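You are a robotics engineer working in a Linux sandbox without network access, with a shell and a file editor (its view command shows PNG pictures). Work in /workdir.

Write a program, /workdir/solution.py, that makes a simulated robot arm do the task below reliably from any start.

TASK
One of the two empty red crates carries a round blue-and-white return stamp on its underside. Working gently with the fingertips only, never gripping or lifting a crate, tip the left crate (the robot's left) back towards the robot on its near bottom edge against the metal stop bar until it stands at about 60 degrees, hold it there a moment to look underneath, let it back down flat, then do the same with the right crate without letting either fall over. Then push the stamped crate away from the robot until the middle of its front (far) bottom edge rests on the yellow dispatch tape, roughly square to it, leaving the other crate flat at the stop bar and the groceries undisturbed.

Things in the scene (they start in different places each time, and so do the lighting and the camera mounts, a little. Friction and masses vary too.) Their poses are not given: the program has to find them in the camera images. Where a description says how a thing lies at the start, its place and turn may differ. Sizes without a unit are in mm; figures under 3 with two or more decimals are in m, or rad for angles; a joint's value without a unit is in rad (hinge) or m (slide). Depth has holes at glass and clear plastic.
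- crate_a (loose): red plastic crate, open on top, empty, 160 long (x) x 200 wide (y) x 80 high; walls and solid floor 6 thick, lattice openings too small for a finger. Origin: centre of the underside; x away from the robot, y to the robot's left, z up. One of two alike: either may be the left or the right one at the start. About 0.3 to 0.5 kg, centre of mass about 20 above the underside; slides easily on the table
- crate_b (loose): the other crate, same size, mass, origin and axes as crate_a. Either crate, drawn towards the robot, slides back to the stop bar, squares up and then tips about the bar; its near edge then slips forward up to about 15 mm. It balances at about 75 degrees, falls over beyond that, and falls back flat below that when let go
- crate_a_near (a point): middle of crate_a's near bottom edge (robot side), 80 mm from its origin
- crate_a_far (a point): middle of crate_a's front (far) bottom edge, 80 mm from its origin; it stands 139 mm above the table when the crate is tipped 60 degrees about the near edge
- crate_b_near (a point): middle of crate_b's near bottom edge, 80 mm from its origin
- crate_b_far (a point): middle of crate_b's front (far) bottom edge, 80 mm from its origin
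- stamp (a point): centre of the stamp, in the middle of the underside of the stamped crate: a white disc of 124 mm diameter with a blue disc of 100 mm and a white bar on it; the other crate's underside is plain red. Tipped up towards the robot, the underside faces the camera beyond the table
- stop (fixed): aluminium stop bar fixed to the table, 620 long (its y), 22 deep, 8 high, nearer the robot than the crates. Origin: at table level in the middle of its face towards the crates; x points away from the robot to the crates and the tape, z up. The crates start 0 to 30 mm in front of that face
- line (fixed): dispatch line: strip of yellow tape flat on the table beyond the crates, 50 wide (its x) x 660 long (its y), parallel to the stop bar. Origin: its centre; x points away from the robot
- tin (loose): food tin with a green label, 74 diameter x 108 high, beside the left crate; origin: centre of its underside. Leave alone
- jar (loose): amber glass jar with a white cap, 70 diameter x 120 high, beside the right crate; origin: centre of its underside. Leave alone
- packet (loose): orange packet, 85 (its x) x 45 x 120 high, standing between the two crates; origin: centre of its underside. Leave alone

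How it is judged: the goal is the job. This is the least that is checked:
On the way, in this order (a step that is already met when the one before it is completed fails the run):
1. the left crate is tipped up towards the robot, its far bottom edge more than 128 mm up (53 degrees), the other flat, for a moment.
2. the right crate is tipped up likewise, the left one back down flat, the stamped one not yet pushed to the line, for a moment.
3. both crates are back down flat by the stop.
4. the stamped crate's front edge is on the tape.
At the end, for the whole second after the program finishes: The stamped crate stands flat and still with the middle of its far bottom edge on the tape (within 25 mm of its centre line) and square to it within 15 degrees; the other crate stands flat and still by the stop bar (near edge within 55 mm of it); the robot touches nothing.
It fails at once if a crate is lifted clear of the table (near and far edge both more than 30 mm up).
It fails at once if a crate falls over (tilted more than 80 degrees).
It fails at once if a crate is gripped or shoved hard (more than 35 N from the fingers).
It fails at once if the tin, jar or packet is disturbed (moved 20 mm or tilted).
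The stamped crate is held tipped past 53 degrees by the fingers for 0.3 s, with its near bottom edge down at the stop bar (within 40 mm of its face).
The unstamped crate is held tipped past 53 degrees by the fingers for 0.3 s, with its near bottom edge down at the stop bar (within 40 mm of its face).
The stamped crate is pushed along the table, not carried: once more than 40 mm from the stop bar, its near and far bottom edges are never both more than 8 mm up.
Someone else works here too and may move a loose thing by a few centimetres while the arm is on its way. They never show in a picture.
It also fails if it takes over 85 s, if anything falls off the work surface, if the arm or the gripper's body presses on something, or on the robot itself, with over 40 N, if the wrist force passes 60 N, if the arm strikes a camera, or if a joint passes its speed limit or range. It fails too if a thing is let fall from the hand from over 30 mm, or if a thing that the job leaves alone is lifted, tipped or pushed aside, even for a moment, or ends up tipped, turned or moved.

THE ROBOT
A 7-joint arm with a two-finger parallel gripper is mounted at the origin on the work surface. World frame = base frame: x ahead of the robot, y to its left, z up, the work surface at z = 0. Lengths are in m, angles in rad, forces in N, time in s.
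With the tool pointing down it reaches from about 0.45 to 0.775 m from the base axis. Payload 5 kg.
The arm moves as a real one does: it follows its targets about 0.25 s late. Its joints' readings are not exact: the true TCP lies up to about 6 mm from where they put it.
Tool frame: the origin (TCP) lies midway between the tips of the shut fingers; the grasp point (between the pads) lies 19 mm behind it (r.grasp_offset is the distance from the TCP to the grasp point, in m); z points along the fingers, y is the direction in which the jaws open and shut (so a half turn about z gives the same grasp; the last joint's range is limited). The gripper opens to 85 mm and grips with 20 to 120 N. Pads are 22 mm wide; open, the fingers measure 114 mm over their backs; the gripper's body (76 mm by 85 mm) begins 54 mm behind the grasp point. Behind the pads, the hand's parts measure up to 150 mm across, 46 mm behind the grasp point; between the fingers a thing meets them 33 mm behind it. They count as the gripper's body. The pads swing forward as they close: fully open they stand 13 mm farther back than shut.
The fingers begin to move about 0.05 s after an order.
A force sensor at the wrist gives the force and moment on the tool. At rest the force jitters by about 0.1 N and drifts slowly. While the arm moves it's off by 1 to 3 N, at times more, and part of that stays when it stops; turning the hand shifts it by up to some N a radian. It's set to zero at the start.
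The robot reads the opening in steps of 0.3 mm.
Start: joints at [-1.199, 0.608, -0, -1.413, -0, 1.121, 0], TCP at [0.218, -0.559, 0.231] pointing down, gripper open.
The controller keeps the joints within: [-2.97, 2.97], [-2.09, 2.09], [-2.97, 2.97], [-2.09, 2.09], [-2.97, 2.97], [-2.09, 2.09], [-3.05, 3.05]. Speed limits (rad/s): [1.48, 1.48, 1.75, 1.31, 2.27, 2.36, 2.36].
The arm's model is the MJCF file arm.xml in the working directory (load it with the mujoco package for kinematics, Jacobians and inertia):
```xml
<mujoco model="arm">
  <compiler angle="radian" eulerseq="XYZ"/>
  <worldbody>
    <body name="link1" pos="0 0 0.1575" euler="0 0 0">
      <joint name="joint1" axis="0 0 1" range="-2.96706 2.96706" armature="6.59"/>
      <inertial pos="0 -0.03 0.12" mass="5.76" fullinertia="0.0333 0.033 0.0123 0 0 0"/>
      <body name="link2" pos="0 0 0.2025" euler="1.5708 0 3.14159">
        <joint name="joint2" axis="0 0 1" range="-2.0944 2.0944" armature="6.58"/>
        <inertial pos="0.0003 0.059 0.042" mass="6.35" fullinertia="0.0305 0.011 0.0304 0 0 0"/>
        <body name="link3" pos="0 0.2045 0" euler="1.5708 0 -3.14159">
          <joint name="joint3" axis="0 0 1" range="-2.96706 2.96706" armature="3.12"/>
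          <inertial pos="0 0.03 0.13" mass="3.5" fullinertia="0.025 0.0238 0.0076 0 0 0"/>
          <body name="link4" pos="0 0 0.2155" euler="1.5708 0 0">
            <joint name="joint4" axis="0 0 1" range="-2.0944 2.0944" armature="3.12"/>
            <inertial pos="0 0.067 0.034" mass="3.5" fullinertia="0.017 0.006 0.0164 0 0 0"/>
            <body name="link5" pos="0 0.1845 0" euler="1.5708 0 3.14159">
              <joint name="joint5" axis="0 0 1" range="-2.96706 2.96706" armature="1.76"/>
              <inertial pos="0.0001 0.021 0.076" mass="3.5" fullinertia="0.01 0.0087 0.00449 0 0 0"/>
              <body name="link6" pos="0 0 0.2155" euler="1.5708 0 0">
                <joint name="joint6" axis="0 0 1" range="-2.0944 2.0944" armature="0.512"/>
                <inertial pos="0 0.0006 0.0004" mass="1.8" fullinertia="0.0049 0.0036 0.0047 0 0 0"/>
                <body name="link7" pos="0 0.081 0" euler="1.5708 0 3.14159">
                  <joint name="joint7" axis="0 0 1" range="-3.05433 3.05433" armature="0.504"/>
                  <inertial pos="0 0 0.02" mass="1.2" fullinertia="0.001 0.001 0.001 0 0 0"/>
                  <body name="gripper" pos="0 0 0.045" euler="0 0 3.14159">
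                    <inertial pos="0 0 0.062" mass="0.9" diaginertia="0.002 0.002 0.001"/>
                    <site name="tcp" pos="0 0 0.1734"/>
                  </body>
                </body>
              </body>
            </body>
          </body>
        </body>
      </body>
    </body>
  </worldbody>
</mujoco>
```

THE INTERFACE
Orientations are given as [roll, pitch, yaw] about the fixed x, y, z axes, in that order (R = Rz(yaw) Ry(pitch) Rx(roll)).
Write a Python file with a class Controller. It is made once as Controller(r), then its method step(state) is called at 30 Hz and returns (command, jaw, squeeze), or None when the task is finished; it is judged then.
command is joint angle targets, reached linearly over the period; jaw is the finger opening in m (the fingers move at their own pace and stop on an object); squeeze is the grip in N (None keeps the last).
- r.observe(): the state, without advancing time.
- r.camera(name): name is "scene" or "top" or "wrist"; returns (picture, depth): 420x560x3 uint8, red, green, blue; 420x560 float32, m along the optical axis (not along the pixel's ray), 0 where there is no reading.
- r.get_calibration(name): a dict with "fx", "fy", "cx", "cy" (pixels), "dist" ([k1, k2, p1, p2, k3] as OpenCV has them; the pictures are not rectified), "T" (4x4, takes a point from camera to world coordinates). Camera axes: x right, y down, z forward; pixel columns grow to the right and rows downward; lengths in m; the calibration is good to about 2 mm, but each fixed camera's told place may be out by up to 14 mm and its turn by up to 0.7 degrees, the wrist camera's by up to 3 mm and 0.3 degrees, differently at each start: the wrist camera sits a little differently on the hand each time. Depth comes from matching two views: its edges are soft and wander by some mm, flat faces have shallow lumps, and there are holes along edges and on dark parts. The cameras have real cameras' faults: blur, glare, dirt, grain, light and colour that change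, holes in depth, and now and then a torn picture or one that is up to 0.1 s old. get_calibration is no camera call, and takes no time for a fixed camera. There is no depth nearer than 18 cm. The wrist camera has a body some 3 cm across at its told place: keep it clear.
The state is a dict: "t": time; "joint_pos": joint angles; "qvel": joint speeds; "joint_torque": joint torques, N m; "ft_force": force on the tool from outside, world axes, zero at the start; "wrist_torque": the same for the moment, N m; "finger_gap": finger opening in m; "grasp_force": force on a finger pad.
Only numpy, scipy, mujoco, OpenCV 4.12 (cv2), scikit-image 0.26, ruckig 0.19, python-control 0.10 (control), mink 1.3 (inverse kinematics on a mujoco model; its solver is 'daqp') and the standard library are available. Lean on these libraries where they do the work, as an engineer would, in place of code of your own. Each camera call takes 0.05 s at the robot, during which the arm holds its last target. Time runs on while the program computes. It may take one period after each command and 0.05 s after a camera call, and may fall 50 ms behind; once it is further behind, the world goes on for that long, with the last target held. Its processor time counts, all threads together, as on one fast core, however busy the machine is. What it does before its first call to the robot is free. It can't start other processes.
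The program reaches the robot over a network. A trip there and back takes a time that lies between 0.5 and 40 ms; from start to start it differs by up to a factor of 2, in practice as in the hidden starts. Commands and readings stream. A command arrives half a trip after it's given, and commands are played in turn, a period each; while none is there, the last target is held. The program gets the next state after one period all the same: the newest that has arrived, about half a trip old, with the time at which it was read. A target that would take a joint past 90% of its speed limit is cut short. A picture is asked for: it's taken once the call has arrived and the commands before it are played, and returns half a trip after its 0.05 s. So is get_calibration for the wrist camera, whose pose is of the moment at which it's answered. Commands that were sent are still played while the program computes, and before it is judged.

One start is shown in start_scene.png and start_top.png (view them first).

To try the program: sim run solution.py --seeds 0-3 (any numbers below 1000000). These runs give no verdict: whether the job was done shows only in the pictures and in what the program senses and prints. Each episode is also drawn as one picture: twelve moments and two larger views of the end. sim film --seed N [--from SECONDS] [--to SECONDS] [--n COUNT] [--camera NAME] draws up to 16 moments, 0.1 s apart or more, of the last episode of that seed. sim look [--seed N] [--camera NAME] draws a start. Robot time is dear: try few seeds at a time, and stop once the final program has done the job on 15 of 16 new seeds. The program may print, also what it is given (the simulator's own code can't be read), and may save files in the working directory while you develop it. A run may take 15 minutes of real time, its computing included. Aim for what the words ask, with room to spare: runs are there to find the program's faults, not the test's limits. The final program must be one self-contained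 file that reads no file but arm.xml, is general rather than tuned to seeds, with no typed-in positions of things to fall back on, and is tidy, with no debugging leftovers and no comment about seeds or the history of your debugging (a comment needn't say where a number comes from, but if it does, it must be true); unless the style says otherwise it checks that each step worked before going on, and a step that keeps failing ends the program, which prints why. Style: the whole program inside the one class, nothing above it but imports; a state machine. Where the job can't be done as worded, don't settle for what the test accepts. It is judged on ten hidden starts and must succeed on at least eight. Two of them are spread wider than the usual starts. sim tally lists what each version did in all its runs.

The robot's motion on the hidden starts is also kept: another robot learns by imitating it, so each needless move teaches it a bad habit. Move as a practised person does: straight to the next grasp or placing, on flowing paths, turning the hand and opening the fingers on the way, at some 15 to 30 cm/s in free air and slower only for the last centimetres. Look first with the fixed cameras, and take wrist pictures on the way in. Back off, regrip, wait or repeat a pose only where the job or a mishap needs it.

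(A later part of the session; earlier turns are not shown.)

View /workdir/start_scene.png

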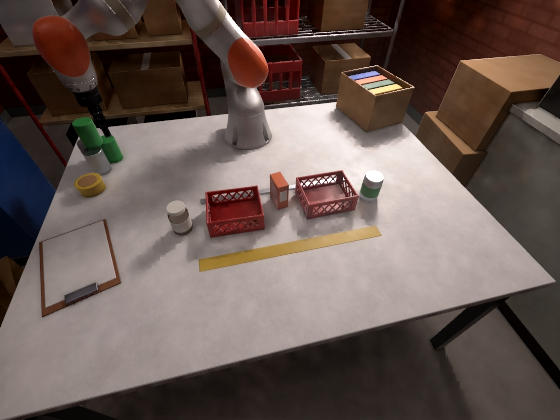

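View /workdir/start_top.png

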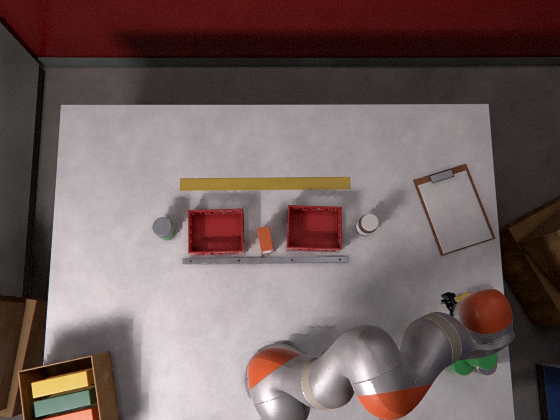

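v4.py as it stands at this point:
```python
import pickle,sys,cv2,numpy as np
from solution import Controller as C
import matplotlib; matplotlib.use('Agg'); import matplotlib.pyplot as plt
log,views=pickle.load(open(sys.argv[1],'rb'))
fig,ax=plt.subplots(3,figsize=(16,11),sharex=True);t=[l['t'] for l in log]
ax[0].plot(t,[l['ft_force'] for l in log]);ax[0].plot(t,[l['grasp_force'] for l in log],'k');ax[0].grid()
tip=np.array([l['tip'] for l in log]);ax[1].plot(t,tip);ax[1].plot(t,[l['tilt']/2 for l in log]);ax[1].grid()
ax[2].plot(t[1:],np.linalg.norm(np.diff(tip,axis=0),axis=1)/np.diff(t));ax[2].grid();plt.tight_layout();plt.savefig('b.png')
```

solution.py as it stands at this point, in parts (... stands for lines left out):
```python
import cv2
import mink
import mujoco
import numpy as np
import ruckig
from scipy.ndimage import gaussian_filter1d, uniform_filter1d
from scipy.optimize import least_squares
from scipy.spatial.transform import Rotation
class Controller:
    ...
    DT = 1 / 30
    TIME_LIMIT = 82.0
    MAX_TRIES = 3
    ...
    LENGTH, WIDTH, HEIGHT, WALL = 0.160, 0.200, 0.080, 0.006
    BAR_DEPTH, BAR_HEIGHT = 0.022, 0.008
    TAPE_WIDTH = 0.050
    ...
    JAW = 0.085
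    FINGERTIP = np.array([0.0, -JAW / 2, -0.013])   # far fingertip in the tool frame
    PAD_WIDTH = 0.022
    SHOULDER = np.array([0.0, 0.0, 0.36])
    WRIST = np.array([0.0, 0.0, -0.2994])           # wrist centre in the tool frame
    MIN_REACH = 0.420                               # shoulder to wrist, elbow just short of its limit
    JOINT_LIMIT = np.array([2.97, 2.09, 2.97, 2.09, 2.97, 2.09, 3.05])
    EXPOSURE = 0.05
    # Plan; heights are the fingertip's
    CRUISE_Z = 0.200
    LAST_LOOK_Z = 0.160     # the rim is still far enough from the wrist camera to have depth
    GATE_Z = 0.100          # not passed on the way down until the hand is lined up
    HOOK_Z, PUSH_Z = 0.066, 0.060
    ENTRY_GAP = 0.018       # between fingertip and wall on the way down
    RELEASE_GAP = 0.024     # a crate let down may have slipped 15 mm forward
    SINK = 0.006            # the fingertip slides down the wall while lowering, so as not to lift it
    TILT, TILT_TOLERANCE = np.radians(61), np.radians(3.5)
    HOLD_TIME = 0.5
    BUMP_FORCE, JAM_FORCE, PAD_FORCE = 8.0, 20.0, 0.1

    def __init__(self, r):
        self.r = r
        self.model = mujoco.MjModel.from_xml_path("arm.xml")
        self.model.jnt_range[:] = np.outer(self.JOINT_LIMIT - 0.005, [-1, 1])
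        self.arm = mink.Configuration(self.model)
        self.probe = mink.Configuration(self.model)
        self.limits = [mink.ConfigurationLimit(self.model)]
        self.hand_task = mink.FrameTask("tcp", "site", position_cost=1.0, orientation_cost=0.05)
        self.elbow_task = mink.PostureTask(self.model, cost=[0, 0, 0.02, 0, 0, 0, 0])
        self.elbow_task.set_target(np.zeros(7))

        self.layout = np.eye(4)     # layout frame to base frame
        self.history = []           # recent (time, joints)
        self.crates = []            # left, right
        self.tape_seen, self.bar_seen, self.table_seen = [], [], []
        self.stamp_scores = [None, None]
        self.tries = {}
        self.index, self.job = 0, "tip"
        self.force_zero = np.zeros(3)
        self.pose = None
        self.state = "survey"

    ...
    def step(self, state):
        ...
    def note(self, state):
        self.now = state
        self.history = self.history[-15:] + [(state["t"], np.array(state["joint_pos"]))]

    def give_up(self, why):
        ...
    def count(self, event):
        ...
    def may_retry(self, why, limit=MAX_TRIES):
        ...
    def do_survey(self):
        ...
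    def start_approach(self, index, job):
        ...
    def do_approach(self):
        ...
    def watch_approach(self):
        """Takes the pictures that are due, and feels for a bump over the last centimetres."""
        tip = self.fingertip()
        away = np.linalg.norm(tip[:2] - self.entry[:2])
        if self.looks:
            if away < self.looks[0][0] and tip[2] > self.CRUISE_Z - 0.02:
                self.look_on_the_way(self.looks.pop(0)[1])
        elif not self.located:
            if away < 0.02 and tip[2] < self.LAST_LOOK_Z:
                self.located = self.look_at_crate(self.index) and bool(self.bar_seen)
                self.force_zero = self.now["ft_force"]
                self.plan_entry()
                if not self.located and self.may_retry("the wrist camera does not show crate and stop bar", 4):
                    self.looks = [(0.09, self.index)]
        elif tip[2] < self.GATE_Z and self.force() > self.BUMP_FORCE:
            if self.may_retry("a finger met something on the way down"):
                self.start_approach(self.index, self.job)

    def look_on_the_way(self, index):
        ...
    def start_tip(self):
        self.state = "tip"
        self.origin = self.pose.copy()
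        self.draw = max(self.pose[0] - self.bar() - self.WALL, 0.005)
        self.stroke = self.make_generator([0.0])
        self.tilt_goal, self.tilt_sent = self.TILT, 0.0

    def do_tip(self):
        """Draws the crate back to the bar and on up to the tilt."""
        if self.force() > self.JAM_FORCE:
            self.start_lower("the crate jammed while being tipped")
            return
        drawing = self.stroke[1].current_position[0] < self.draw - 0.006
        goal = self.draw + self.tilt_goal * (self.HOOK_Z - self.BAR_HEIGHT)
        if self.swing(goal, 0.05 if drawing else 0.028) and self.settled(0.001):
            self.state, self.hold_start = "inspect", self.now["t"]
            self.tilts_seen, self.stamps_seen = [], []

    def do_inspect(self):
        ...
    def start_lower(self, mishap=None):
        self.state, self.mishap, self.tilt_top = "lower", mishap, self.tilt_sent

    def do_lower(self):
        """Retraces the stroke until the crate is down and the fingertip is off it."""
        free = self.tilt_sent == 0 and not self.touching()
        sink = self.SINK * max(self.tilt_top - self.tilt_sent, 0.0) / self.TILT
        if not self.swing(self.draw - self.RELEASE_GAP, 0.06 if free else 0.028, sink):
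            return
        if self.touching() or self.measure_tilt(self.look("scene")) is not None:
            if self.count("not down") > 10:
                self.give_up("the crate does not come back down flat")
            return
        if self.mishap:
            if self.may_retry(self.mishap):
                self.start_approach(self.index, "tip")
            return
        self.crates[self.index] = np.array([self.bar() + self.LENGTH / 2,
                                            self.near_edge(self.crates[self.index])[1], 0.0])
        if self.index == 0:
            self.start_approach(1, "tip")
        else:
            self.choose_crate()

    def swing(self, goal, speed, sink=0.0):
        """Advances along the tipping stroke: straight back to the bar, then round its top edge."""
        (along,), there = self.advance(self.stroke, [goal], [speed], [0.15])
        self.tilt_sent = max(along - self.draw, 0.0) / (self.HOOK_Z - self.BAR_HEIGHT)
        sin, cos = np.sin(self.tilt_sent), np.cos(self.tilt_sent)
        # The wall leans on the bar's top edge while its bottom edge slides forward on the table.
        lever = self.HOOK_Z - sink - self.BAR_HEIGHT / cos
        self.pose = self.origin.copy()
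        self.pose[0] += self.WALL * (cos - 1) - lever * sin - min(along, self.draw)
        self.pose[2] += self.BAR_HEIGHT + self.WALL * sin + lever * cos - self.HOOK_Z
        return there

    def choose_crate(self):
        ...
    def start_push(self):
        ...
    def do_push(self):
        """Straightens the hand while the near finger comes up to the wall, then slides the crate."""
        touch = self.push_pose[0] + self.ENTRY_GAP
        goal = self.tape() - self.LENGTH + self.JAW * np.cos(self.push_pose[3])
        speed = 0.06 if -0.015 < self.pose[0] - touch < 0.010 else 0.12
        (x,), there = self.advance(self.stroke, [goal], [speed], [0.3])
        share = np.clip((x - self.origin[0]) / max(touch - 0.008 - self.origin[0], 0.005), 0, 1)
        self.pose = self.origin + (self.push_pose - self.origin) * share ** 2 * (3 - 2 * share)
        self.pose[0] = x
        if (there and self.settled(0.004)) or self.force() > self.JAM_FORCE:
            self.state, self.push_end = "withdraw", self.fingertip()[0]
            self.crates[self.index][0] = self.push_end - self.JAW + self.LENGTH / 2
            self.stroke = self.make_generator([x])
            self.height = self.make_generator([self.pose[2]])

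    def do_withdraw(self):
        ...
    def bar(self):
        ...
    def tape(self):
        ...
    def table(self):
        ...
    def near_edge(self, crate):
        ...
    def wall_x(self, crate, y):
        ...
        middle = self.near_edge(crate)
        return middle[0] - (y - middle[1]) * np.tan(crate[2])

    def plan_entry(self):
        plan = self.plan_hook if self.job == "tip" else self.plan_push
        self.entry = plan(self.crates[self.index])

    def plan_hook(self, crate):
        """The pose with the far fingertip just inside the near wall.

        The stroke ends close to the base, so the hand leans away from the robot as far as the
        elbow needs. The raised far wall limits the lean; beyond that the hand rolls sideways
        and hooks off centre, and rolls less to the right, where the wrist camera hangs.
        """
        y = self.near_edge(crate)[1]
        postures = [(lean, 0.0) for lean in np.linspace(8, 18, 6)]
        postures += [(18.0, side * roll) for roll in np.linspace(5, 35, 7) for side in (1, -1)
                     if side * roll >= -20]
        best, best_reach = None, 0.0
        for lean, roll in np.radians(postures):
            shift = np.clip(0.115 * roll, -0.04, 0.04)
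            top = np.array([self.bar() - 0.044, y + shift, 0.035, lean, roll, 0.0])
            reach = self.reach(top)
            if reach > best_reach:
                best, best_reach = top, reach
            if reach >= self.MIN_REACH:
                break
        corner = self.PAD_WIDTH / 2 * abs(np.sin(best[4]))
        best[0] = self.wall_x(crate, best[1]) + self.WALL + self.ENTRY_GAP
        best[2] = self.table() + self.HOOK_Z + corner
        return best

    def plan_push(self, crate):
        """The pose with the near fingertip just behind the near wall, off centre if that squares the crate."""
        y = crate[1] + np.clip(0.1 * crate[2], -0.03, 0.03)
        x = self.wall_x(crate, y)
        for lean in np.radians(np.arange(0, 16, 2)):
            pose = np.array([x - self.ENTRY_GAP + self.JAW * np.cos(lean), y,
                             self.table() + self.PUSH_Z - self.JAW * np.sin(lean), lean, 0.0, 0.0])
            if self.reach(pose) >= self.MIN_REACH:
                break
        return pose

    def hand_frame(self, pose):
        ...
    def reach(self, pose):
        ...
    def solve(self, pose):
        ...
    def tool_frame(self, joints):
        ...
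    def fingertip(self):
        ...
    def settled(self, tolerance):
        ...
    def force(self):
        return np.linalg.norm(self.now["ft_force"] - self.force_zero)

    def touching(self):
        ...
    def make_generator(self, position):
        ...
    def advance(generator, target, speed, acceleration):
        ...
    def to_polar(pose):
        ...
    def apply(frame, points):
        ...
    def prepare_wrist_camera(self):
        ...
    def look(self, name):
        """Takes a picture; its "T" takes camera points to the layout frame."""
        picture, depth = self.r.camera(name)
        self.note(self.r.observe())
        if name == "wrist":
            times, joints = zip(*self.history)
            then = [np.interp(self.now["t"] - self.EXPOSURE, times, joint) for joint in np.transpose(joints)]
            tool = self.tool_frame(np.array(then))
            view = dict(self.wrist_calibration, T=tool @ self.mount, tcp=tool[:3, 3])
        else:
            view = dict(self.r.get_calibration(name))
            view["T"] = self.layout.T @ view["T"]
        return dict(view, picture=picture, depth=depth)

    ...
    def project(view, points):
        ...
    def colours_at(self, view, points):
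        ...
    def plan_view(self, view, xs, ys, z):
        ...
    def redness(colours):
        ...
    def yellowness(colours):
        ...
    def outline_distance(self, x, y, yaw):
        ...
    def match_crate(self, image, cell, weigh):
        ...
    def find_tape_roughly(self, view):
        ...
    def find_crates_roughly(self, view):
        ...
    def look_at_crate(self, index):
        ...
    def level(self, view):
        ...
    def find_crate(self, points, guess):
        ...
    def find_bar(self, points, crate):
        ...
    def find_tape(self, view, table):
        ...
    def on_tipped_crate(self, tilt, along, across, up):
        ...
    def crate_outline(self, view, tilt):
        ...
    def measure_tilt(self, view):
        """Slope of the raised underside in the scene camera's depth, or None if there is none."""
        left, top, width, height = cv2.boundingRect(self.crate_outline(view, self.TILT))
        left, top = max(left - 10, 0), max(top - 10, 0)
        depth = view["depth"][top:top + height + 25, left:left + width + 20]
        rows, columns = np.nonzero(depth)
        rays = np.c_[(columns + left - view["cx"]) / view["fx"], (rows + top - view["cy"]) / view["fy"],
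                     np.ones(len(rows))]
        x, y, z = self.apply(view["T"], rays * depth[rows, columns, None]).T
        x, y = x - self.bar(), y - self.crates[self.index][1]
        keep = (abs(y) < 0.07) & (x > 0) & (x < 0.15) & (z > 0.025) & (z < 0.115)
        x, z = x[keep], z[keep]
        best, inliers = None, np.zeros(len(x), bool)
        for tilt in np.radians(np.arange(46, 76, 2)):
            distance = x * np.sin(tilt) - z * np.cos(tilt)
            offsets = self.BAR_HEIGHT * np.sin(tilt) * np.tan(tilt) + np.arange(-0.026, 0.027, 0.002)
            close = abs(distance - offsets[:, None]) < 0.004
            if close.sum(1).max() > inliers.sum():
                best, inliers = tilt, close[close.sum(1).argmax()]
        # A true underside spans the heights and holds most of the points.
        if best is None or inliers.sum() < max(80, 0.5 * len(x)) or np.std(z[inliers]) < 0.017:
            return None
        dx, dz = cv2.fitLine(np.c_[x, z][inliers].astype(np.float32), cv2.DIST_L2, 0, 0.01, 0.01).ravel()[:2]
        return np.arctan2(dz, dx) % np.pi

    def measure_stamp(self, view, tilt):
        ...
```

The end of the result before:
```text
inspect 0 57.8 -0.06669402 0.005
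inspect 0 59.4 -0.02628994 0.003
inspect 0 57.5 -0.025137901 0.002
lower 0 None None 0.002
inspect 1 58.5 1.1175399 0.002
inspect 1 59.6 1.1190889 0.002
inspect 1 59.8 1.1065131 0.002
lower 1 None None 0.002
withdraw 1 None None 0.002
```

```bash
cd /workdir; python - <<'E'
s=open('solution.py').read()
s=s.replace("x, z = x[keep], z[keep]","x, y, z = x[keep], y[keep], z[keep]")
s=s.replace("""        # A true underside spans the heights and holds most of the points.
        if best is None or inliers.sum() < max(80, 0.5 * len(x)) or np.std(z[inliers]) < 0.017:
""","""        # A true underside holds most of the points and spreads both ways.
        if inliers.sum() < max(80, 0.5 * len(x)) or np.std(z[inliers]) < 0.017 or np.std(y[inliers]) < 0.027:
""")
s=s.replace("best, inliers = None, np.zeros(len(x), bool)","inliers = np.zeros(len(x), bool)").replace("best, inliers = tilt, close[","inliers = close[")
open('solution.py','w').write(s)
E
cat solution.py tail.py > dev.py; sim run dev.py --seeds 0,2,3,4
```

```text
seed 0: ran (31.18 s, 0.15 s of it while the program computed)
  peaks (forces smoothed over 0.04 s; joint_speed as a share of its limit): {'wrist_N': 6.75, 'joint_speed': 0.39}
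  printed:
    0.00 approach [array([0.5069, 0.04  , 0.    ]), array([ 0.4989, -0.312 ,  0.    ])] F [0. 0. 0.] j4 -1.413
      look 2.17 1 True [ 0.502  -0.314   0.0496] [array([0.004]), array([0.405]), array([0.6699])] tip [ 0.4724 -0.2079  0.2   ] post [16.  0.] 34ms
      look 3.05 0 True [ 0.5098  0.0381 -0.0244] [array([0.0038]), array([0.4028]), array([0.6689])] tip [ 0.4785 -0.0075  0.1999] post [18. 10.] 35ms
      look 3.83 0 True [ 0.5095  0.0408 -0.0132] [array([0.0035]), array([0.4025]), array([], dtype=float64)] tip [0.4552 0.0595 0.1481] post [18. 10.] 32ms
    4.29 tip  F [ 0.1 -0.1 -1.1] j4 -1.790
    8.03 inspect  F [ 1.6 -0.2  0.9] j4 -2.051
      tilts [57.1 57.6 58.1 57.4 58.4] stamps [1.2  1.28 1.25 1.2  1.22] pad 1.04 post [18. 10.] None
    8.49 lower  F [ 1.6 -0.3  1.3] j4 -2.051
    11.87 approach  F [-0.1 -0.5 -0.7] j4 -1.867
      look 14.18 1 True [ 0.502  -0.3121  0.0549] [array([0.0041]), array([0.405]), array([0.6699])] tip [ 0.4602 -0.2505  0.2   ] post [8. 0.] 32ms
      look 14.96 1 True [ 0.5018 -0.3127  0.0553] [array([0.0042]), array([0.4058]), array([], dtype=float64)] tip [ 0.4463 -0.3162  0.1481] post [8. 0.] 32ms
    15.46 tip  F [ 1.2  0.8 -0.1] j4 -1.686
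    18.99 inspect  F [ 2.1 -0.6  1.1] j4 -1.884
      tilts [60.7 60.2 60.2 61.6 60. ] stamps [ 0.07 -0.01  0.14  0.05  0.02] pad 0.95 post [ 8. -0.] None
    19.46 lower  F [ 1.9 -0.1  1.4] j4 -1.884
    The left crate carries the stamp.
    22.83 approach  F [ 1.3  0.4 -0.4] j4 -1.727
      look 25.02 0 True [ 0.4836  0.0392 -0.0026] [array([0.0036]), array([0.4036]), array([0.6699])] tip [ 0.4885 -0.0262  0.2   ] post [0. 0.] 35ms
      look 25.79 0 True [0.4824 0.0405 0.0021] [array([0.0035]), array([0.4024]), array([0.6679])] tip [0.4719 0.039  0.148 ] post [0. 0.] 34ms
    26.43 push  F [ 1.2 -0.8 -0.6] j4 -2.041
    28.36 withdraw  F [-0.2  0.1  1.4] j4 -1.672
      look 29.80 0 True [0.5866 0.0403 0.0045] [array([0.0042]), array([], dtype=float64), array([0.6689])] tip [0.5761 0.0407 0.1675] post [0. 0.] 39ms
    Done: the crate's front edge is 3 mm from the tape's centre line and 0 degrees off square.
    29.73 done  F [ 0.3  0.1 -0.1] j4 -1.695
    data/r_0.66892.pkl minFz lower -1.9 maxj4 2.051
seed 2: ran (31.06 s, 0.14 s of it while the program computed)
  peaks (forces smoothed over 0.04 s; joint_speed as a share of its limit): {'wrist_N': 7.0, 'joint_speed': 0.36}
  printed:
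    0.00 approach [array([0.5579, 0.252 , 0.    ]), array([ 0.5619, -0.1   ,  0.    ])] F [0. 0. 0.] j4 -1.413
      look 2.89 1 True [ 0.5504 -0.102  -0.0115] [array([0.003]), array([0.4604]), array([0.7399])] tip [0.574  0.0214 0.2   ] post [8. 0.] 33ms
      look 3.60 0 True [ 0.5478  0.2426 -0.0041] [array([0.003]), array([0.4628]), array([0.7399])] tip [0.5284 0.1912 0.2   ] post [8. 0.] 31ms
      look 4.38 0 True [0.5464 0.2437 0.0037] [array([0.0016]), array([0.4634]), array([0.7399])] tip [0.4925 0.2442 0.1469] post [8. 0.] 30ms
    4.88 tip  F [ 0.8 -1.   0.1] j4 -1.684
    8.15 inspect  F [ 1.3 -0.6  1.6] j4 -1.871
      tilts [63.4 63.8 62.4 62.4 62. ] stamps [1.08 1.07 1.09 1.1  1.08] pad 0.91 post [8. 0.] None
    8.63 lower  F [ 1.2 -0.6  1.4] j4 -1.872
    12.05 approach  F [ 0.2 -0.4  0.1] j4 -1.691
      look 14.14 1 True [ 0.5488 -0.1052 -0.0152] [array([0.0026]), array([0.4638]), array([0.7389])] tip [ 0.5156 -0.0365  0.2   ] post [8. 0.] 37ms
      look 14.93 1 True [ 0.5495 -0.1041 -0.0141] [array([0.0013]), array([0.4655]), array([0.7409])] tip [ 0.4936 -0.1035  0.1469] post [8. 0.] 34ms
    15.46 tip  F [-0.6 -0.4 -0.3] j4 -1.824
    18.79 inspect  F [ 1.2 -0.   1.5] j4 -2.024
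      tilts [62.9 62.4 62.6 63.  62.1] stamps [0.03 0.04 0.04 0.05 0.06] pad 0.87 post [8. 0.] None
    19.27 lower  F [ 1.1 -0.3  1.4] j4 -2.025
    The left crate carries the stamp.
    22.66 approach  F [-0.1 -0.6 -0. ] j4 -1.837
      look 24.75 0 True [ 0.5448  0.2414 -0.0139] [array([0.0029]), array([0.4628]), array([0.7399])] tip [0.5359 0.1761 0.2   ] post [0. 0.] 38ms
      look 25.53 0 True [ 0.5437  0.243  -0.0087] [array([0.0019]), array([0.4637]), array([0.7399])] tip [0.5316 0.24   0.1469] post [0. 0.] 37ms
    26.20 push  F [-0.4 -0.  -0.9] j4 -1.688
    28.23 withdraw  F [-0.2 -0.5  1.1] j4 -1.250
      look 29.68 0 True [ 0.6571  0.2432 -0.0026] [array([0.0039]), array([], dtype=float64), array([0.7399])] tip [0.6468 0.2422 0.1675] post [0. 0.] 33ms
    Done: the crate's front edge is 3 mm from the tape's centre line and 0 degrees off square.
    29.60 done  F [ 0.1 -0.8  0.5] j4 -1.281
    data/r_0.75188.pkl minFz lower -0.7 maxj4 2.025
seed 3: ran (27.92 s, 0.17 s of it while the program computed)
  peaks (forces smoothed over 0.04 s; joint_speed as a share of its limit): {'wrist_N': 9.03, 'joint_speed': 0.36}
  printed:
    0.00 approach [array([0.5157, 0.124 , 0.    ]), array([ 0.5277, -0.236 ,  0.    ])] F [0. 0. 0.] j4 -1.413
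      look 2.61 1 True [ 0.5284 -0.2207 -0.0212] [array([0.0051]), array([0.4334]), array([0.6927])] tip [ 0.509  -0.1144  0.2   ] post [12.  0.] 35ms
      look 3.45 0 True [0.521  0.1355 0.0141] [array([0.0049]), array([0.434]), array([0.6927])] tip [0.4894 0.0791 0.2   ] post [10.  0.] 35ms
      look 4.23 0 True [0.5198 0.1369 0.0236] [array([0.0034]), array([0.4348]), array([0.6927])] tip [0.4657 0.1355 0.1469] post [10.  0.] 35ms
    4.73 tip  F [ 0.5  0.2 -1.6] j4 -1.857
    8.07 inspect  F [-0.3 -0.2  2.5] j4 -2.054
      tilts [59.5 58.4 58.6 58.8 58.9] stamps [-0.07 -0.08 -0.07 -0.06 -0.09] pad 1.01 post [10.  0.] None
    8.54 lower  F [-0.5 -0.5  2.3] j4 -2.054
    11.93 approach  F [ 0.5  0.  -0.2] j4 -1.871
      look 14.14 1 True [ 0.5277 -0.2193 -0.0172] [array([0.005]), array([0.4337]), array([0.6907])] tip [ 0.4874 -0.1552  0.2   ] post [8. 0.] 35ms
      look 14.92 1 True [ 0.5281 -0.2196 -0.0156] [array([0.0048]), array([0.4341]), array([], dtype=float64)] tip [ 0.4721 -0.2176  0.1481] post [8. 0.] 36ms
    15.42 tip  F [ 0.6  1.  -1.2] j4 -1.773
    18.88 inspect  F [-0.3  0.1  1.4] j4 -1.983
      tilts [58.3 60.3 60.2 60.7 59.3] stamps [1.13 1.11 1.12 1.12 1.12] pad 0.69 post [8. 0.] None
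    19.37 lower  F [-0.4 -0.2  1.7] j4 -1.983
    The right crate carries the stamp.
    22.75 push  F [ 1.   0.2 -0.1] j4 -1.808
    25.07 withdraw  F [-0.2  0.2  0.8] j4 -1.456
      look 26.51 1 True [ 0.6101 -0.219  -0.0015] [array([0.0057]), array([], dtype=float64), array([0.6897])] tip [ 0.5996 -0.2184  0.1676] post [8. 0.] 38ms
    Done: the crate's front edge is 3 mm from the tape's centre line and 0 degrees off square.
    26.43 done  F [ 0.7 -0.2  0.5] j4 -1.481
    data/r_0.68967.pkl minFz lower -1.0 maxj4 2.054
seed 4: ran (31.84 s, 0.14 s of it while the program computed)
  peaks (forces smoothed over 0.04 s; joint_speed as a share of its limit): {'wrist_N': 8.95, 'joint_speed': 0.36}
  printed:
    0.00 approach [array([0.5148, 0.336 , 0.    ]), array([ 0.5188, -0.02  ,  0.    ])] F [0. 0. 0.] j4 -1.413
      look 3.22 1 True [ 0.534  -0.0247  0.0632] [array([0.0006]), array([0.437]), array([0.7148])] tip [0.5655 0.121  0.2   ] post [8. 0.] 32ms
      look 3.89 0 True [0.5241 0.3315 0.0456] [array([0.0007]), array([0.4371]), array([0.7138])] tip [0.506  0.2778 0.2   ] post [8. 0.] 31ms
      look 4.67 0 True [0.5226 0.3334 0.052 ] [array([0.0005]), array([0.4366]), array([0.7128])] tip [0.4689 0.3278 0.1481] post [8. 0.] 31ms
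    5.23 tip  F [ 0.7  0.4 -1.6] j4 -1.606
    8.57 inspect  F [1.  0.4 1.6] j4 -1.785
      tilts [63.3 64.  64.  63.7 63.2] stamps [1.08 1.08 1.08 1.09 1.09] pad 1.06 post [8. 0.] None
    9.05 lower  F [1.  0.1 2.1] j4 -1.785
    12.43 approach  F [-0.3  0.1  0.1] j4 -1.617
      look 14.58 1 True [ 0.5325 -0.0264  0.0584] [array([0.]), array([0.4375]), array([0.7138])] tip [0.5017 0.0361 0.2   ] post [14.  0.] 32ms
      look 15.36 1 True [ 0.5328 -0.0266  0.062 ] [array([-0.0002]), array([0.4388]), array([0.7148])] tip [ 0.4775 -0.0305  0.1481] post [14.  0.] 36ms
    15.93 tip  F [ 0.5 -0.3 -0.3] j4 -1.811
    19.43 inspect  F [0.6 0.2 1.5] j4 -2.045
      tilts [63.5 65.2 63.2 64.4 64.7] stamps [ 0.01  0.02 -0.01  0.03  0.04] pad 0.85 post [14.  0.] None
    19.92 lower  F [1.  0.5 1.9] j4 -2.045
    The left crate carries the stamp.
    23.32 approach  F [ 0.   0.7 -0. ] j4 -1.853
      look 25.48 0 True [ 0.5177  0.3276 -0.0025] [array([0.0005]), array([0.4367]), array([0.7138])] tip [0.5104 0.26   0.2   ] post [0. 0.] 35ms
      look 26.25 0 True [0.5168 0.3299 0.0025] [array([0.0008]), array([0.4368]), array([0.7138])] tip [0.5048 0.3272 0.1481] post [0. 0.] 34ms
    26.95 push  F [-0.4  0.4 -0. ] j4 -1.614
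    28.98 withdraw  F [-1.1  0.9  1.1] j4 -1.191
      look 30.47 0 True [0.6317 0.3294 0.0027] [array([0.0017]), array([], dtype=float64), array([], dtype=float64)] tip [0.6206 0.3302 0.168 ] post [0. 0.] 35ms
    Done: the crate's front edge is 2 mm from the tape's centre line and 0 degrees off square.
    30.38 done  F [ 0.1  1.1 -0.5] j4 -1.220
    data/r_0.70084.pkl minFz lower -0.5 maxj4 2.045
seed 0 drawn, picture: /workdir/pics/film_18_0.png
seed 2 drawn, picture: /workdir/pics/film_18_2.png
seed 3 drawn, picture: /workdir/pics/film_18_3.png
seed 4 drawn, picture: /workdir/pics/film_18_4.png
4 run
```

```bash
cd /workdir; cat solution.py tail.py > devA.py; cat >> devA.py <<'E'
B2=Controller
class Controller(B2):
    def reach(s,p):
        if s.job=='tip' and s.state=='approach':
            want=np.radians([18,35] if s.index==0 else [18,-20]); return 1 if np.allclose(p[3:5],want) else .1
        return B2.reach(s,p)
E
cat solution.py tail.py > devB.py; cat >> devB.py <<'E'
B2=Controller
class Controller(B2):
    TILT=np.radians(65)
    def reach(s,p):
        if s.job=='tip' and s.state=='approach':
            return 1 if np.allclose(p[3:5],np.radians([18,0])) else .1
        return B2.reach(s,p)
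E
sim run devA.py --seeds 4 | grep -v '^ *look'; sim run devB.py --seeds 2| grep -v '^ *look'; python v4.py data/r_0.75188.pkl; cp b.png c.png; python v4.py data/r_0.70084.pkl; python - <<'E'
import cv2,numpy as np
cv2.imwrite('b.png',np.vstack([cv2.imread(f)[:370] for f in('b.png','c.png')]))
E
sim film --seed 4 --from 4 --to 28 --n 16
```

View /workdir/b.png

```text
seed 4: stopped at 7.90 s: the arm or the gripper's body pressed on something with over 40 N (gripper body on crate_a_c2) (7.9 s, 0.07 s of it while the program computed)
  peaks (forces smoothed over 0.04 s; joint_speed as a share of its limit): {'wrist_N': 51.98, 'joint_speed': 0.43}
  printed:
    0.00 approach [array([0.5148, 0.336 , 0.    ]), array([ 0.5188, -0.02  ,  0.    ])] F [0. 0. 0.] j4 -1.413
    5.23 tip  F [ 1.   0.7 -1.7] j4 -0.939
      tilts [] stamps [] pad 11.36 post [18. 35.] the crate jammed while being tipped
    7.73 lower  F [12.4  1.8 22.9] j4 -1.127
seed 4 drawn, picture: /workdir/pics/film_19_4.png
1 run
seed 2: ran (31.58 s, 0.13 s of it while the program computed)
  peaks (forces smoothed over 0.04 s; joint_speed as a share of its limit): {'wrist_N': 7.21, 'joint_speed': 0.37}
  printed:
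    0.00 approach [array([0.5579, 0.252 , 0.    ]), array([ 0.5619, -0.1   ,  0.    ])] F [0. 0. 0.] j4 -1.413
    4.88 tip  F [ 0.7 -0.5 -0.1] j4 -1.527
    8.31 inspect  F [ 0.9 -0.1  1.2] j4 -1.731
      tilts [65.1 66.8 65.1 67.3 66.8] stamps [1.06 1.05 1.07 1.05 1.04] pad 0.90 post [18.  0.] None
    8.79 lower  F [ 1.  -0.6  1.6] j4 -1.730
    12.31 approach  F [ 0.4 -0.3  0. ] j4 -1.537
    15.72 tip  F [ 1.1  0.3 -0.3] j4 -1.664
    19.18 inspect  F [ 0.7 -0.2  1.2] j4 -1.879
      tilts [66.4 65.5 66.7 67.2 67.6] stamps [0.05 0.05 0.05 0.04 0.03] pad 0.80 post [18.  0.] None
    19.67 lower  F [ 0.8 -0.3  1.5] j4 -1.879
    The left crate carries the stamp.
    23.22 approach  F [ 0.6 -0.3  0.1] j4 -1.680
    26.76 push  F [ 0.  -0.6 -0.3] j4 -1.689
    28.76 withdraw  F [-0.4 -0.   0.5] j4 -1.257
    Done: the crate's front edge is 3 mm from the tape's centre line and 0 degrees off square.
    30.12 done  F [-0.2 -0.7  0.5] j4 -1.288
    data/r_0.75188.pkl minFz lower -0.8 maxj4 1.880
seed 2 drawn, picture: /workdir/pics/film_20_2.png
1 run
picture: /workdir/pics/part_0_4.png
```

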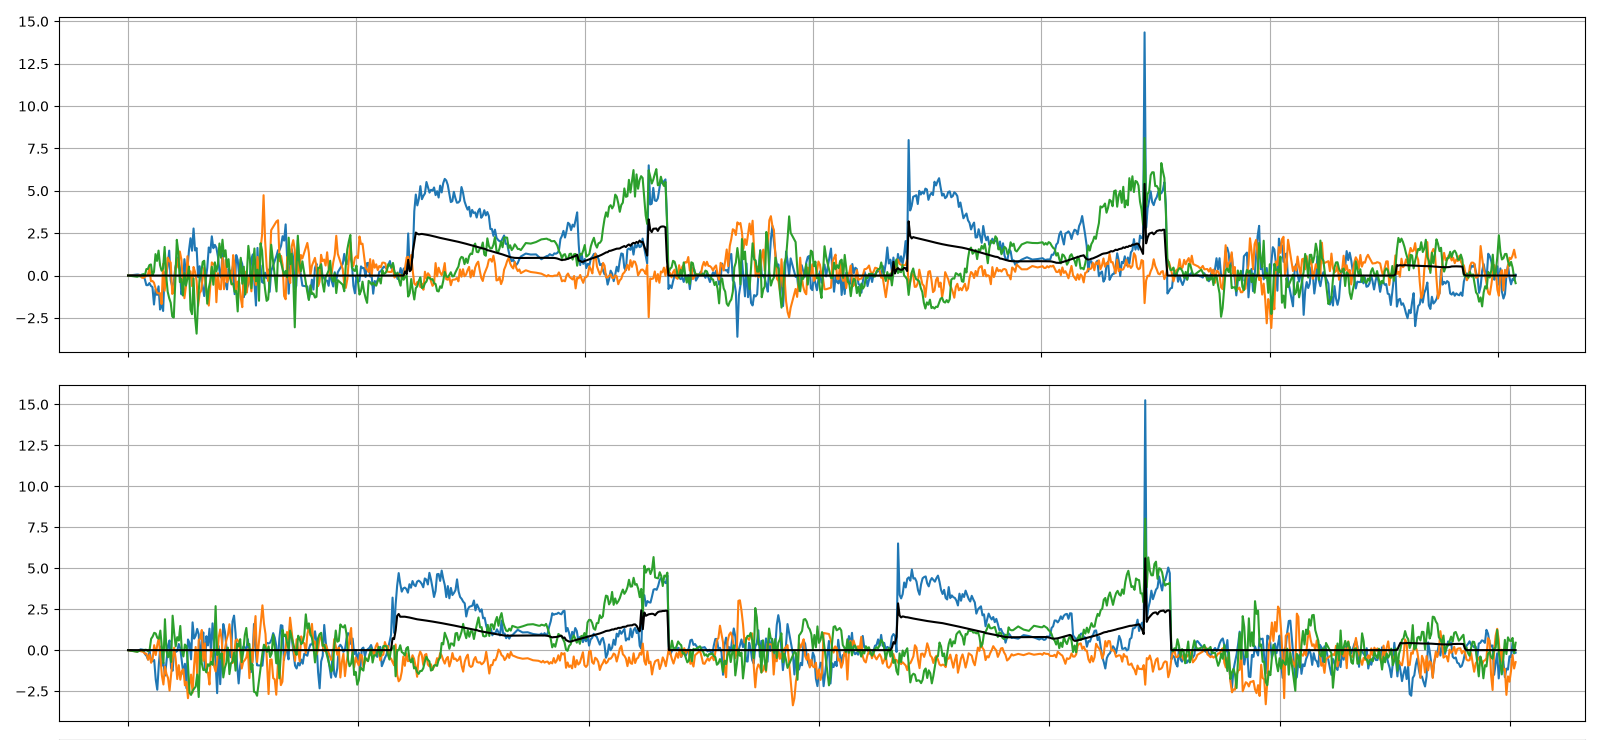

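```bash
cd /workdir; sim film --seed 4 --from 5.4 --to 7.9 --n 6 --camera wrist
```

View /workdir/pics/film_19_4.png

```text
picture: /workdir/pics/part_1_4.png
```

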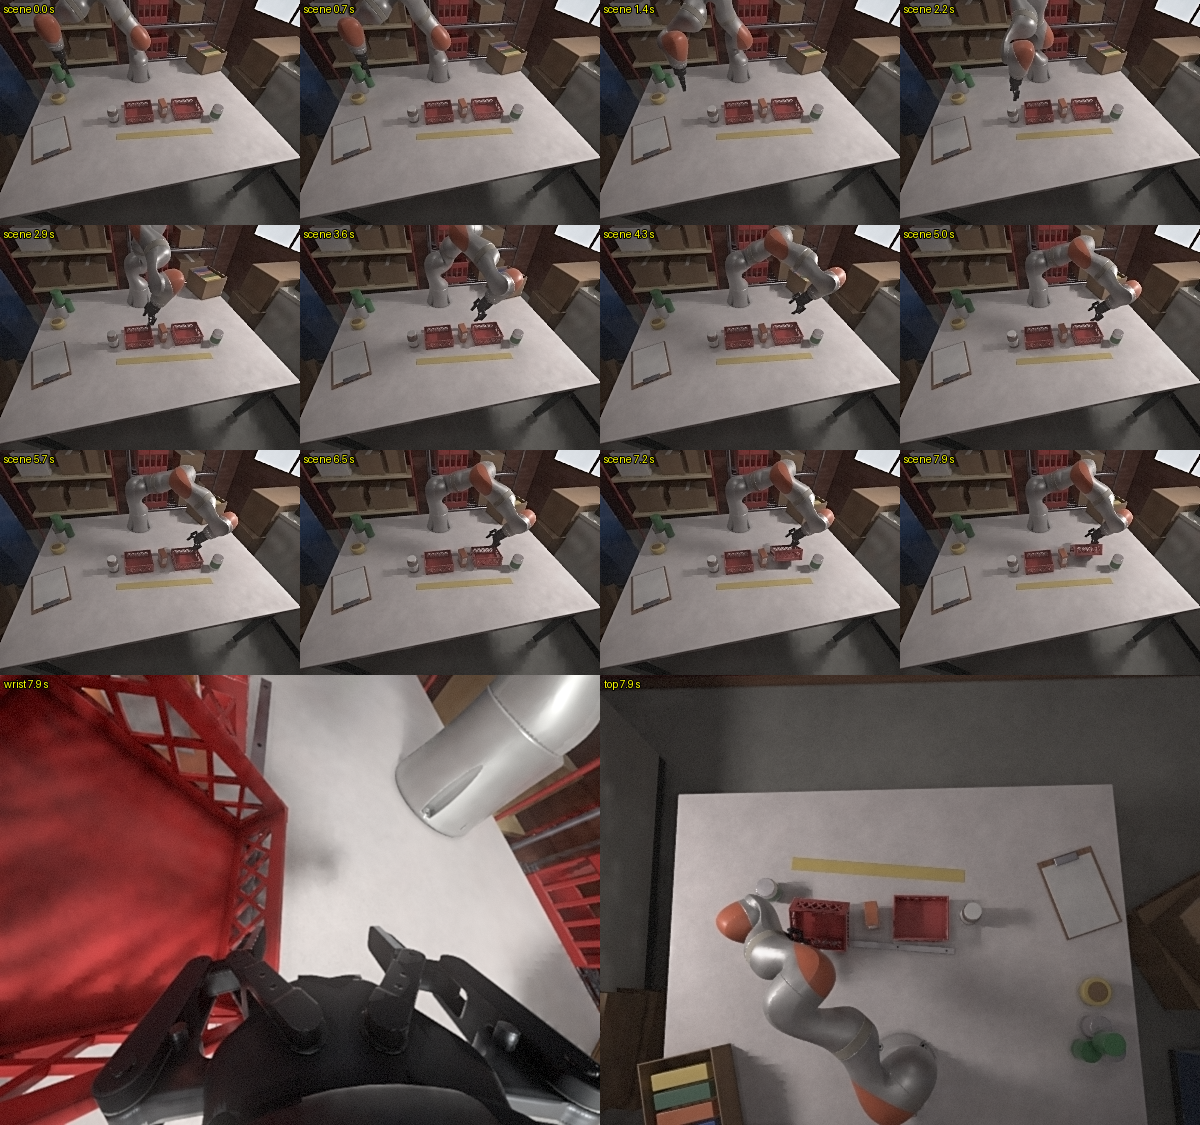

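```bash
cd /workdir; cat > ed.py <<'E'
s=open('solution.py').read()
def between(a,b,new):
    global s
    i=s.index(a); j=s.index(b,i) if b else len(s); s=s[:i]+new+s[j:]
def rep(a,b):
    global s
    assert s.count(a)==1,a
    s=s.replace(a,b)
between('    def plan_hook','    def plan_push','''    def plan_hook(self, crate):
        """The pose with the far fingertip just inside the middle of the near wall.

        The stroke ends close to the base, so the hand takes the first posture that the elbow
        can follow to the end of it.
        """
        y = self.near_edge(crate)[1]
        ends = [np.array([self.bar() - 0.044, y, 0.035, lean, roll, 0.0]) for lean, roll in self.POSTURES]
        reaches = [min(self.reach(end), self.MIN_REACH) for end in ends]
        lean, roll = self.POSTURES[np.argmax(reaches)]
        corner = self.PAD_WIDTH / 2 * abs(np.sin(roll))
        return np.array([self.wall_x(crate, y) + self.WALL + self.ENTRY_GAP, y,
                         self.table() + self.HOOK_Z + corner, lean, roll, 0.0])

''')
rep('''    SINK = 0.006            # the fingertip slides down the wall while lowering, so as not to lift it
''','')
rep('''    BUMP_FORCE, JAM_FORCE, PAD_FORCE = 8.0, 20.0, 0.1
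''','''    BUMP_FORCE, JAM_FORCE, LIFT_FORCE, PAD_FORCE = 6.0, 15.0, 1.5, 0.1
    # (lean, roll) for tipping. The raised far wall limits the lean and the side walls the roll;
    # to the right the wrist camera hangs low over the groceries, which limits the roll further.
    POSTURES = np.radians([(8, 0), (10, 0), (12, 0), (14, 0), (16, 0), (18, 0), (18, 8), (18, -8),
                           (19, 14), (19, -14), (20, 20), (20, -20), (21, 24), (21, -24), (21, 30)])
''')
rep("self.history = []           # recent (time, joints)","self.history = []           # recent states")
rep('''self.history[-15:] + [(state["t"], np.array(state["joint_pos"]))]''','self.history[-9:] + [state]')
rep('''            times, joints = zip(*self.history)
''','''            times, joints = zip(*[(state["t"], state["joint_pos"]) for state in self.history])
''')
rep('''                self.force_zero = self.now["ft_force"]
''','''                self.force_zero = np.mean([state["ft_force"] for state in self.history], axis=0)
''')
rep('''        return np.linalg.norm(self.now["ft_force"] - self.force_zero)
''','''        """Size of the force on the hand, ignoring a spike of a single reading."""
        return min(np.linalg.norm(state["ft_force"] - self.force_zero) for state in self.history[-2:])
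''')
rep('''on the way down"):
''','''on the way down"):
                self.pose[2] = tip[2] + 0.005
''')
rep('else 0.09\n','else 0.07\n')
rep('self.tilt_goal, self.tilt_sent = self.TILT, 0.0','self.tilt_goal, self.tilt_sent, self.sink = self.TILT, 0.0, 0.0')
rep('''        if self.force() > self.JAM_FORCE:
            self.start_lower("the crate jammed while being tipped")
            return
        drawing = self.stroke[1].current_position[0] < self.draw - 0.006
''','''        along = self.stroke[1].current_position[0]
        if self.force() > self.JAM_FORCE:
            self.stroke = self.make_generator([along - 0.012])      # back to where the lagging arm is
            self.swing(along - 0.012, self.TIP_SPEED)
            self.start_lower("the crate jammed while being tipped")
            return
''')
rep('0.05 if drawing else 0.028','0.05 if along < self.draw - 0.008 else self.TIP_SPEED')
rep('    HOLD_TIME = 0.5\n','    TIP_SPEED, HOLD_TIME = 0.028, 0.5\n')
rep('self.state, self.mishap, self.tilt_top = "lower", mishap, self.tilt_sent','self.state, self.mishap = "lower", mishap')
rep('''        sink = self.SINK * max(self.tilt_top - self.tilt_sent, 0.0) / self.TILT
''','')
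rep('0.06 if free else 0.028, sink)','0.06 if free else self.TIP_SPEED)')
rep('speed, sink=0.0)','speed)')
rep('''        # The wall leans on''','''        # When friction starts to carry the crate, the fingertip goes deeper to keep it on the table.
        force = (self.now["ft_force"] - self.force_zero) @ self.layout[:3, :3]
        if self.touching() and force[0] * sin - force[2] * cos > self.LIFT_FORCE:
            self.sink = min(self.sink + 0.006 * self.DT, 0.008)
        # The wall leans on''')
rep('self.HOOK_Z - sink -','self.HOOK_Z - self.sink -')
rep('self.settled(0.004)','self.settled(0.003)')
rep('''        if (there and self.settled(0.003)) or self.force() > self.JAM_FORCE:
''','''        if (there and self.settled(0.003)) or self.force() > self.JAM_FORCE:
''')
rep('''            self.stroke = self.make_generator([x])
''','''            self.pose[0] = min(x, self.push_end + 0.003)
            self.stroke = self.make_generator([self.pose[0]])
''')
open('solution.py','w').write(s)
t=open('tail.py').read()
t=t.replace("'maxj4","'maxF %.1f'%max(np.linalg.norm(l['ft_force']) for l in s.log),'maxj4")
open('tail.py','w').write(t)
E
python ed.py
cat solution.py tail.py > devA.py; cat >> devA.py <<'E'
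B2=Controller
class Controller(B2):
    def plan_hook(s,c):
        s.POSTURES=np.radians([[21,30] if s.index==0 else [21,-24]]); return B2.plan_hook(s,c)
E
sim run devA.py --seeds 4,1 | cut -c1-200;  python v4.py data/r_0.69310.pkl; cp b.png c.png; python v4.py data/r_0.70084.pkl; python - <<'E'
import cv2,numpy as np
cv2.imwrite('b.png',np.vstack([cv2.imread(f)[:370] for f in('b.png','c.png')]))
E
```

View /workdir/b.png

```text
seed 4: ran (31.94 s, 0.17 s of it while the program computed)
  peaks (forces smoothed over 0.04 s; joint_speed as a share of its limit): {'wrist_N': 9.09, 'joint_speed': 0.47}
  printed:
    0.00 approach [array([0.5148, 0.336 , 0.    ]), array([ 0.5188, -0.02  ,  0.    ])] F [0. 0. 0.] j4 -1.413
      look 3.22 1 True [ 0.5338 -0.0233  0.0626] [array([0.0011]), array([], dtype=float64), array([0.7148])] tip [0.5656 0.1209 0.1998] post [21. 30.] 31ms
      look 3.89 0 True [0.5247 0.3324 0.0453] [array([0.0015]), array([0.4367]), array([0.7138])] tip [0.5062 0.278  0.1999] post [21. 30.] 28ms
      look 4.67 0 True [0.524  0.3337 0.0463] [array([0.0018]), array([0.437]), array([], dtype=float64)] tip [0.4694 0.3288 0.1481] post [21. 30.] 29ms
    5.13 tip  F [ 0.7  2.1 -0.3] j4 -1.089
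    8.50 inspect  F [1.2 0.7 2.1] j4 -1.292
      tilts [60.7 60.9 59.4 59.6 60.7] stamps [1.11 1.12 1.12 1.12 1.13] pad 1.21 post [21. 30.] None
    8.98 lower  F [1.6 0.3 2.3] j4 -1.293
    12.40 approach  F [0.5 0.2 0.5] j4 -1.103
      look 14.62 1 True [ 0.5328 -0.0281  0.0663] [array([-0.0002]), array([0.4368]), array([0.7138])] tip [0.5003 0.0404 0.1995] post [ 21. -24.] 32ms
      look 15.39 1 True [ 0.5324 -0.0275  0.0746] [array([-0.0005]), array([0.4374]), array([], dtype=float64)] tip [ 0.4779 -0.0325  0.1481] post [ 21. -24.] 30ms
    15.89 tip  F [ 0.2 -0.8 -0.3] j4 -1.666
    19.43 inspect  F [ 1.5 -0.2  4. ] j4 -1.887
      tilts [62.5 62.5 61.4 63.2 63.5] stamps [ 0.03  0.01  0.04 -0.01  0.01] pad 3.72 post [ 21. -24.] None
    19.92 lower  F [ 3.6 -0.8  8.6] j4 -1.886
    The left crate carries the stamp.
    23.32 approach  F [ 0.   0.5 -0.1] j4 -1.707
      look 25.48 0 True [ 0.5173  0.3275 -0.0046] [array([0.0004]), array([0.4373]), array([0.7138])] tip [0.5095 0.2661 0.1995] post [0. 0.] 33ms
      look 26.25 0 True [0.5166 0.3299 0.0045] [array([0.0008]), array([0.4366]), array([0.7138])] tip [0.5045 0.3271 0.1481] post [0. 0.] 32ms
    27.02 push  F [-0.1  0.5 -0.1] j4 -1.614
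    29.08 withdraw  F [-0.9  0.9  1.4] j4 -1.188
      look 30.53 0 True [ 0.6318  0.3293 -0.0009] [array([0.0017]), array([], dtype=float64), array([], dtype=float64)] tip [0.6213 0.3304 0.1679] post [0. 0.] 33ms
    Done: the crate's front edge is 2 mm from the tape's centre line and 0 degrees off square.
    30.45 done  F [0.5 0.3 0.1] j4 -1.217
    data/r_0.70084.pkl minFz lower -0.3 maxF 9.5 maxj4 1.887
seed 1: ran (30.45 s, 0.15 s of it while the program computed)
  peaks (forces smoothed over 0.04 s; joint_speed as a share of its limit): {'wrist_N': 9.74, 'joint_speed': 0.71}
  printed:
    0.00 approach [array([0.5191, 0.28  , 0.    ]), array([ 0.5231, -0.072 ,  0.    ])] F [0. 0. 0.] j4 -1.413
      look 3.43 1 True [ 0.5366 -0.0952  0.0315] [array([0.0034]), array([0.4396]), array([0.7041])] tip [0.5558 0.0526 0.1999] post [21. 30.] 30ms
      look 4.08 0 True [ 0.5327  0.258  -0.0311] [array([0.0033]), array([0.4387]), array([0.7041])] tip [0.5109 0.2011 0.1998] post [21. 30.] 30ms
      look 4.91 0 True [ 0.5325  0.2596 -0.0319] [array([0.0019]), array([0.4385]), array([], dtype=float64)] tip [0.4773 0.2603 0.1421] post [21. 30.] 31ms
    5.38 tip  F [-0.2  0.4 -1.5] j4 -1.254
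    8.91 inspect  F [-1.   0.5  3.5] j4 -1.471
    9.42 tip  F [-0.7  0.5  3.9] j4 -1.471
    10.13 inspect  F [-0.5  0.4  3.4] j4 -1.470
      tilts [60.9 60.7 61.9 60.4 60.3] stamps [-0.01 -0.02 -0.02 -0.02 -0.02] pad 3.04 post [21. 30.] None
    10.64 lower  F [-2.3  0.4  9.7] j4 -1.469
    14.17 approach  F [0.7 0.7 1.5] j4 -1.289
      look 16.43 1 True [ 0.5357 -0.1003  0.0384] [array([0.0027]), array([0.4387]), array([0.7041])] tip [ 0.5002 -0.0358  0.1995] post [ 21. -24.] 28ms
      look 17.26 1 True [ 0.5351 -0.1011  0.0389] [array([0.0012]), array([0.4391]), array([], dtype=float64)] tip [ 0.4804 -0.103   0.1421] post [ 21. -24.] 31ms
    17.73 tip  F [ 0.6  1.5 -1.3] j4 -1.580
    21.29 inspect  F [ 0.1 -0.2  1.2] j4 -1.807
      tilts [60.4 60.1 58.9 59.5 59. ] stamps [1.13 1.14 1.14 1.14 1.14] pad 0.86 post [ 21. -24.] None
    21.80 lower  F [-0.1 -0.2  1.5] j4 -1.807
    The right crate carries the stamp.
    25.18 push  F [ 0.4 -0.2 -0.7] j4 -1.624
    27.60 withdraw  F [-0.7 -0.1  1.1] j4 -1.524
      look 29.06 1 True [ 0.624  -0.0995 -0.0025] [array([0.0043]), array([], dtype=float64), array([], dtype=float64)] tip [ 0.6118 -0.1042  0.1681] post [ 21. -24.] 32ms
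    Done: the crate's front edge is 0 mm from the tape's centre line and 0 degrees off square.
    28.97 done  F [-0.2 -0.4  0.4] j4 -1.550
    data/r_0.69310.pkl minFz lower -1.8 maxF 10.1 maxj4 1.833
seed 1 drawn, picture: /workdir/pics/film_22_1.png
seed 4 drawn, picture: /workdir/pics/film_22_4.png
2 run
```

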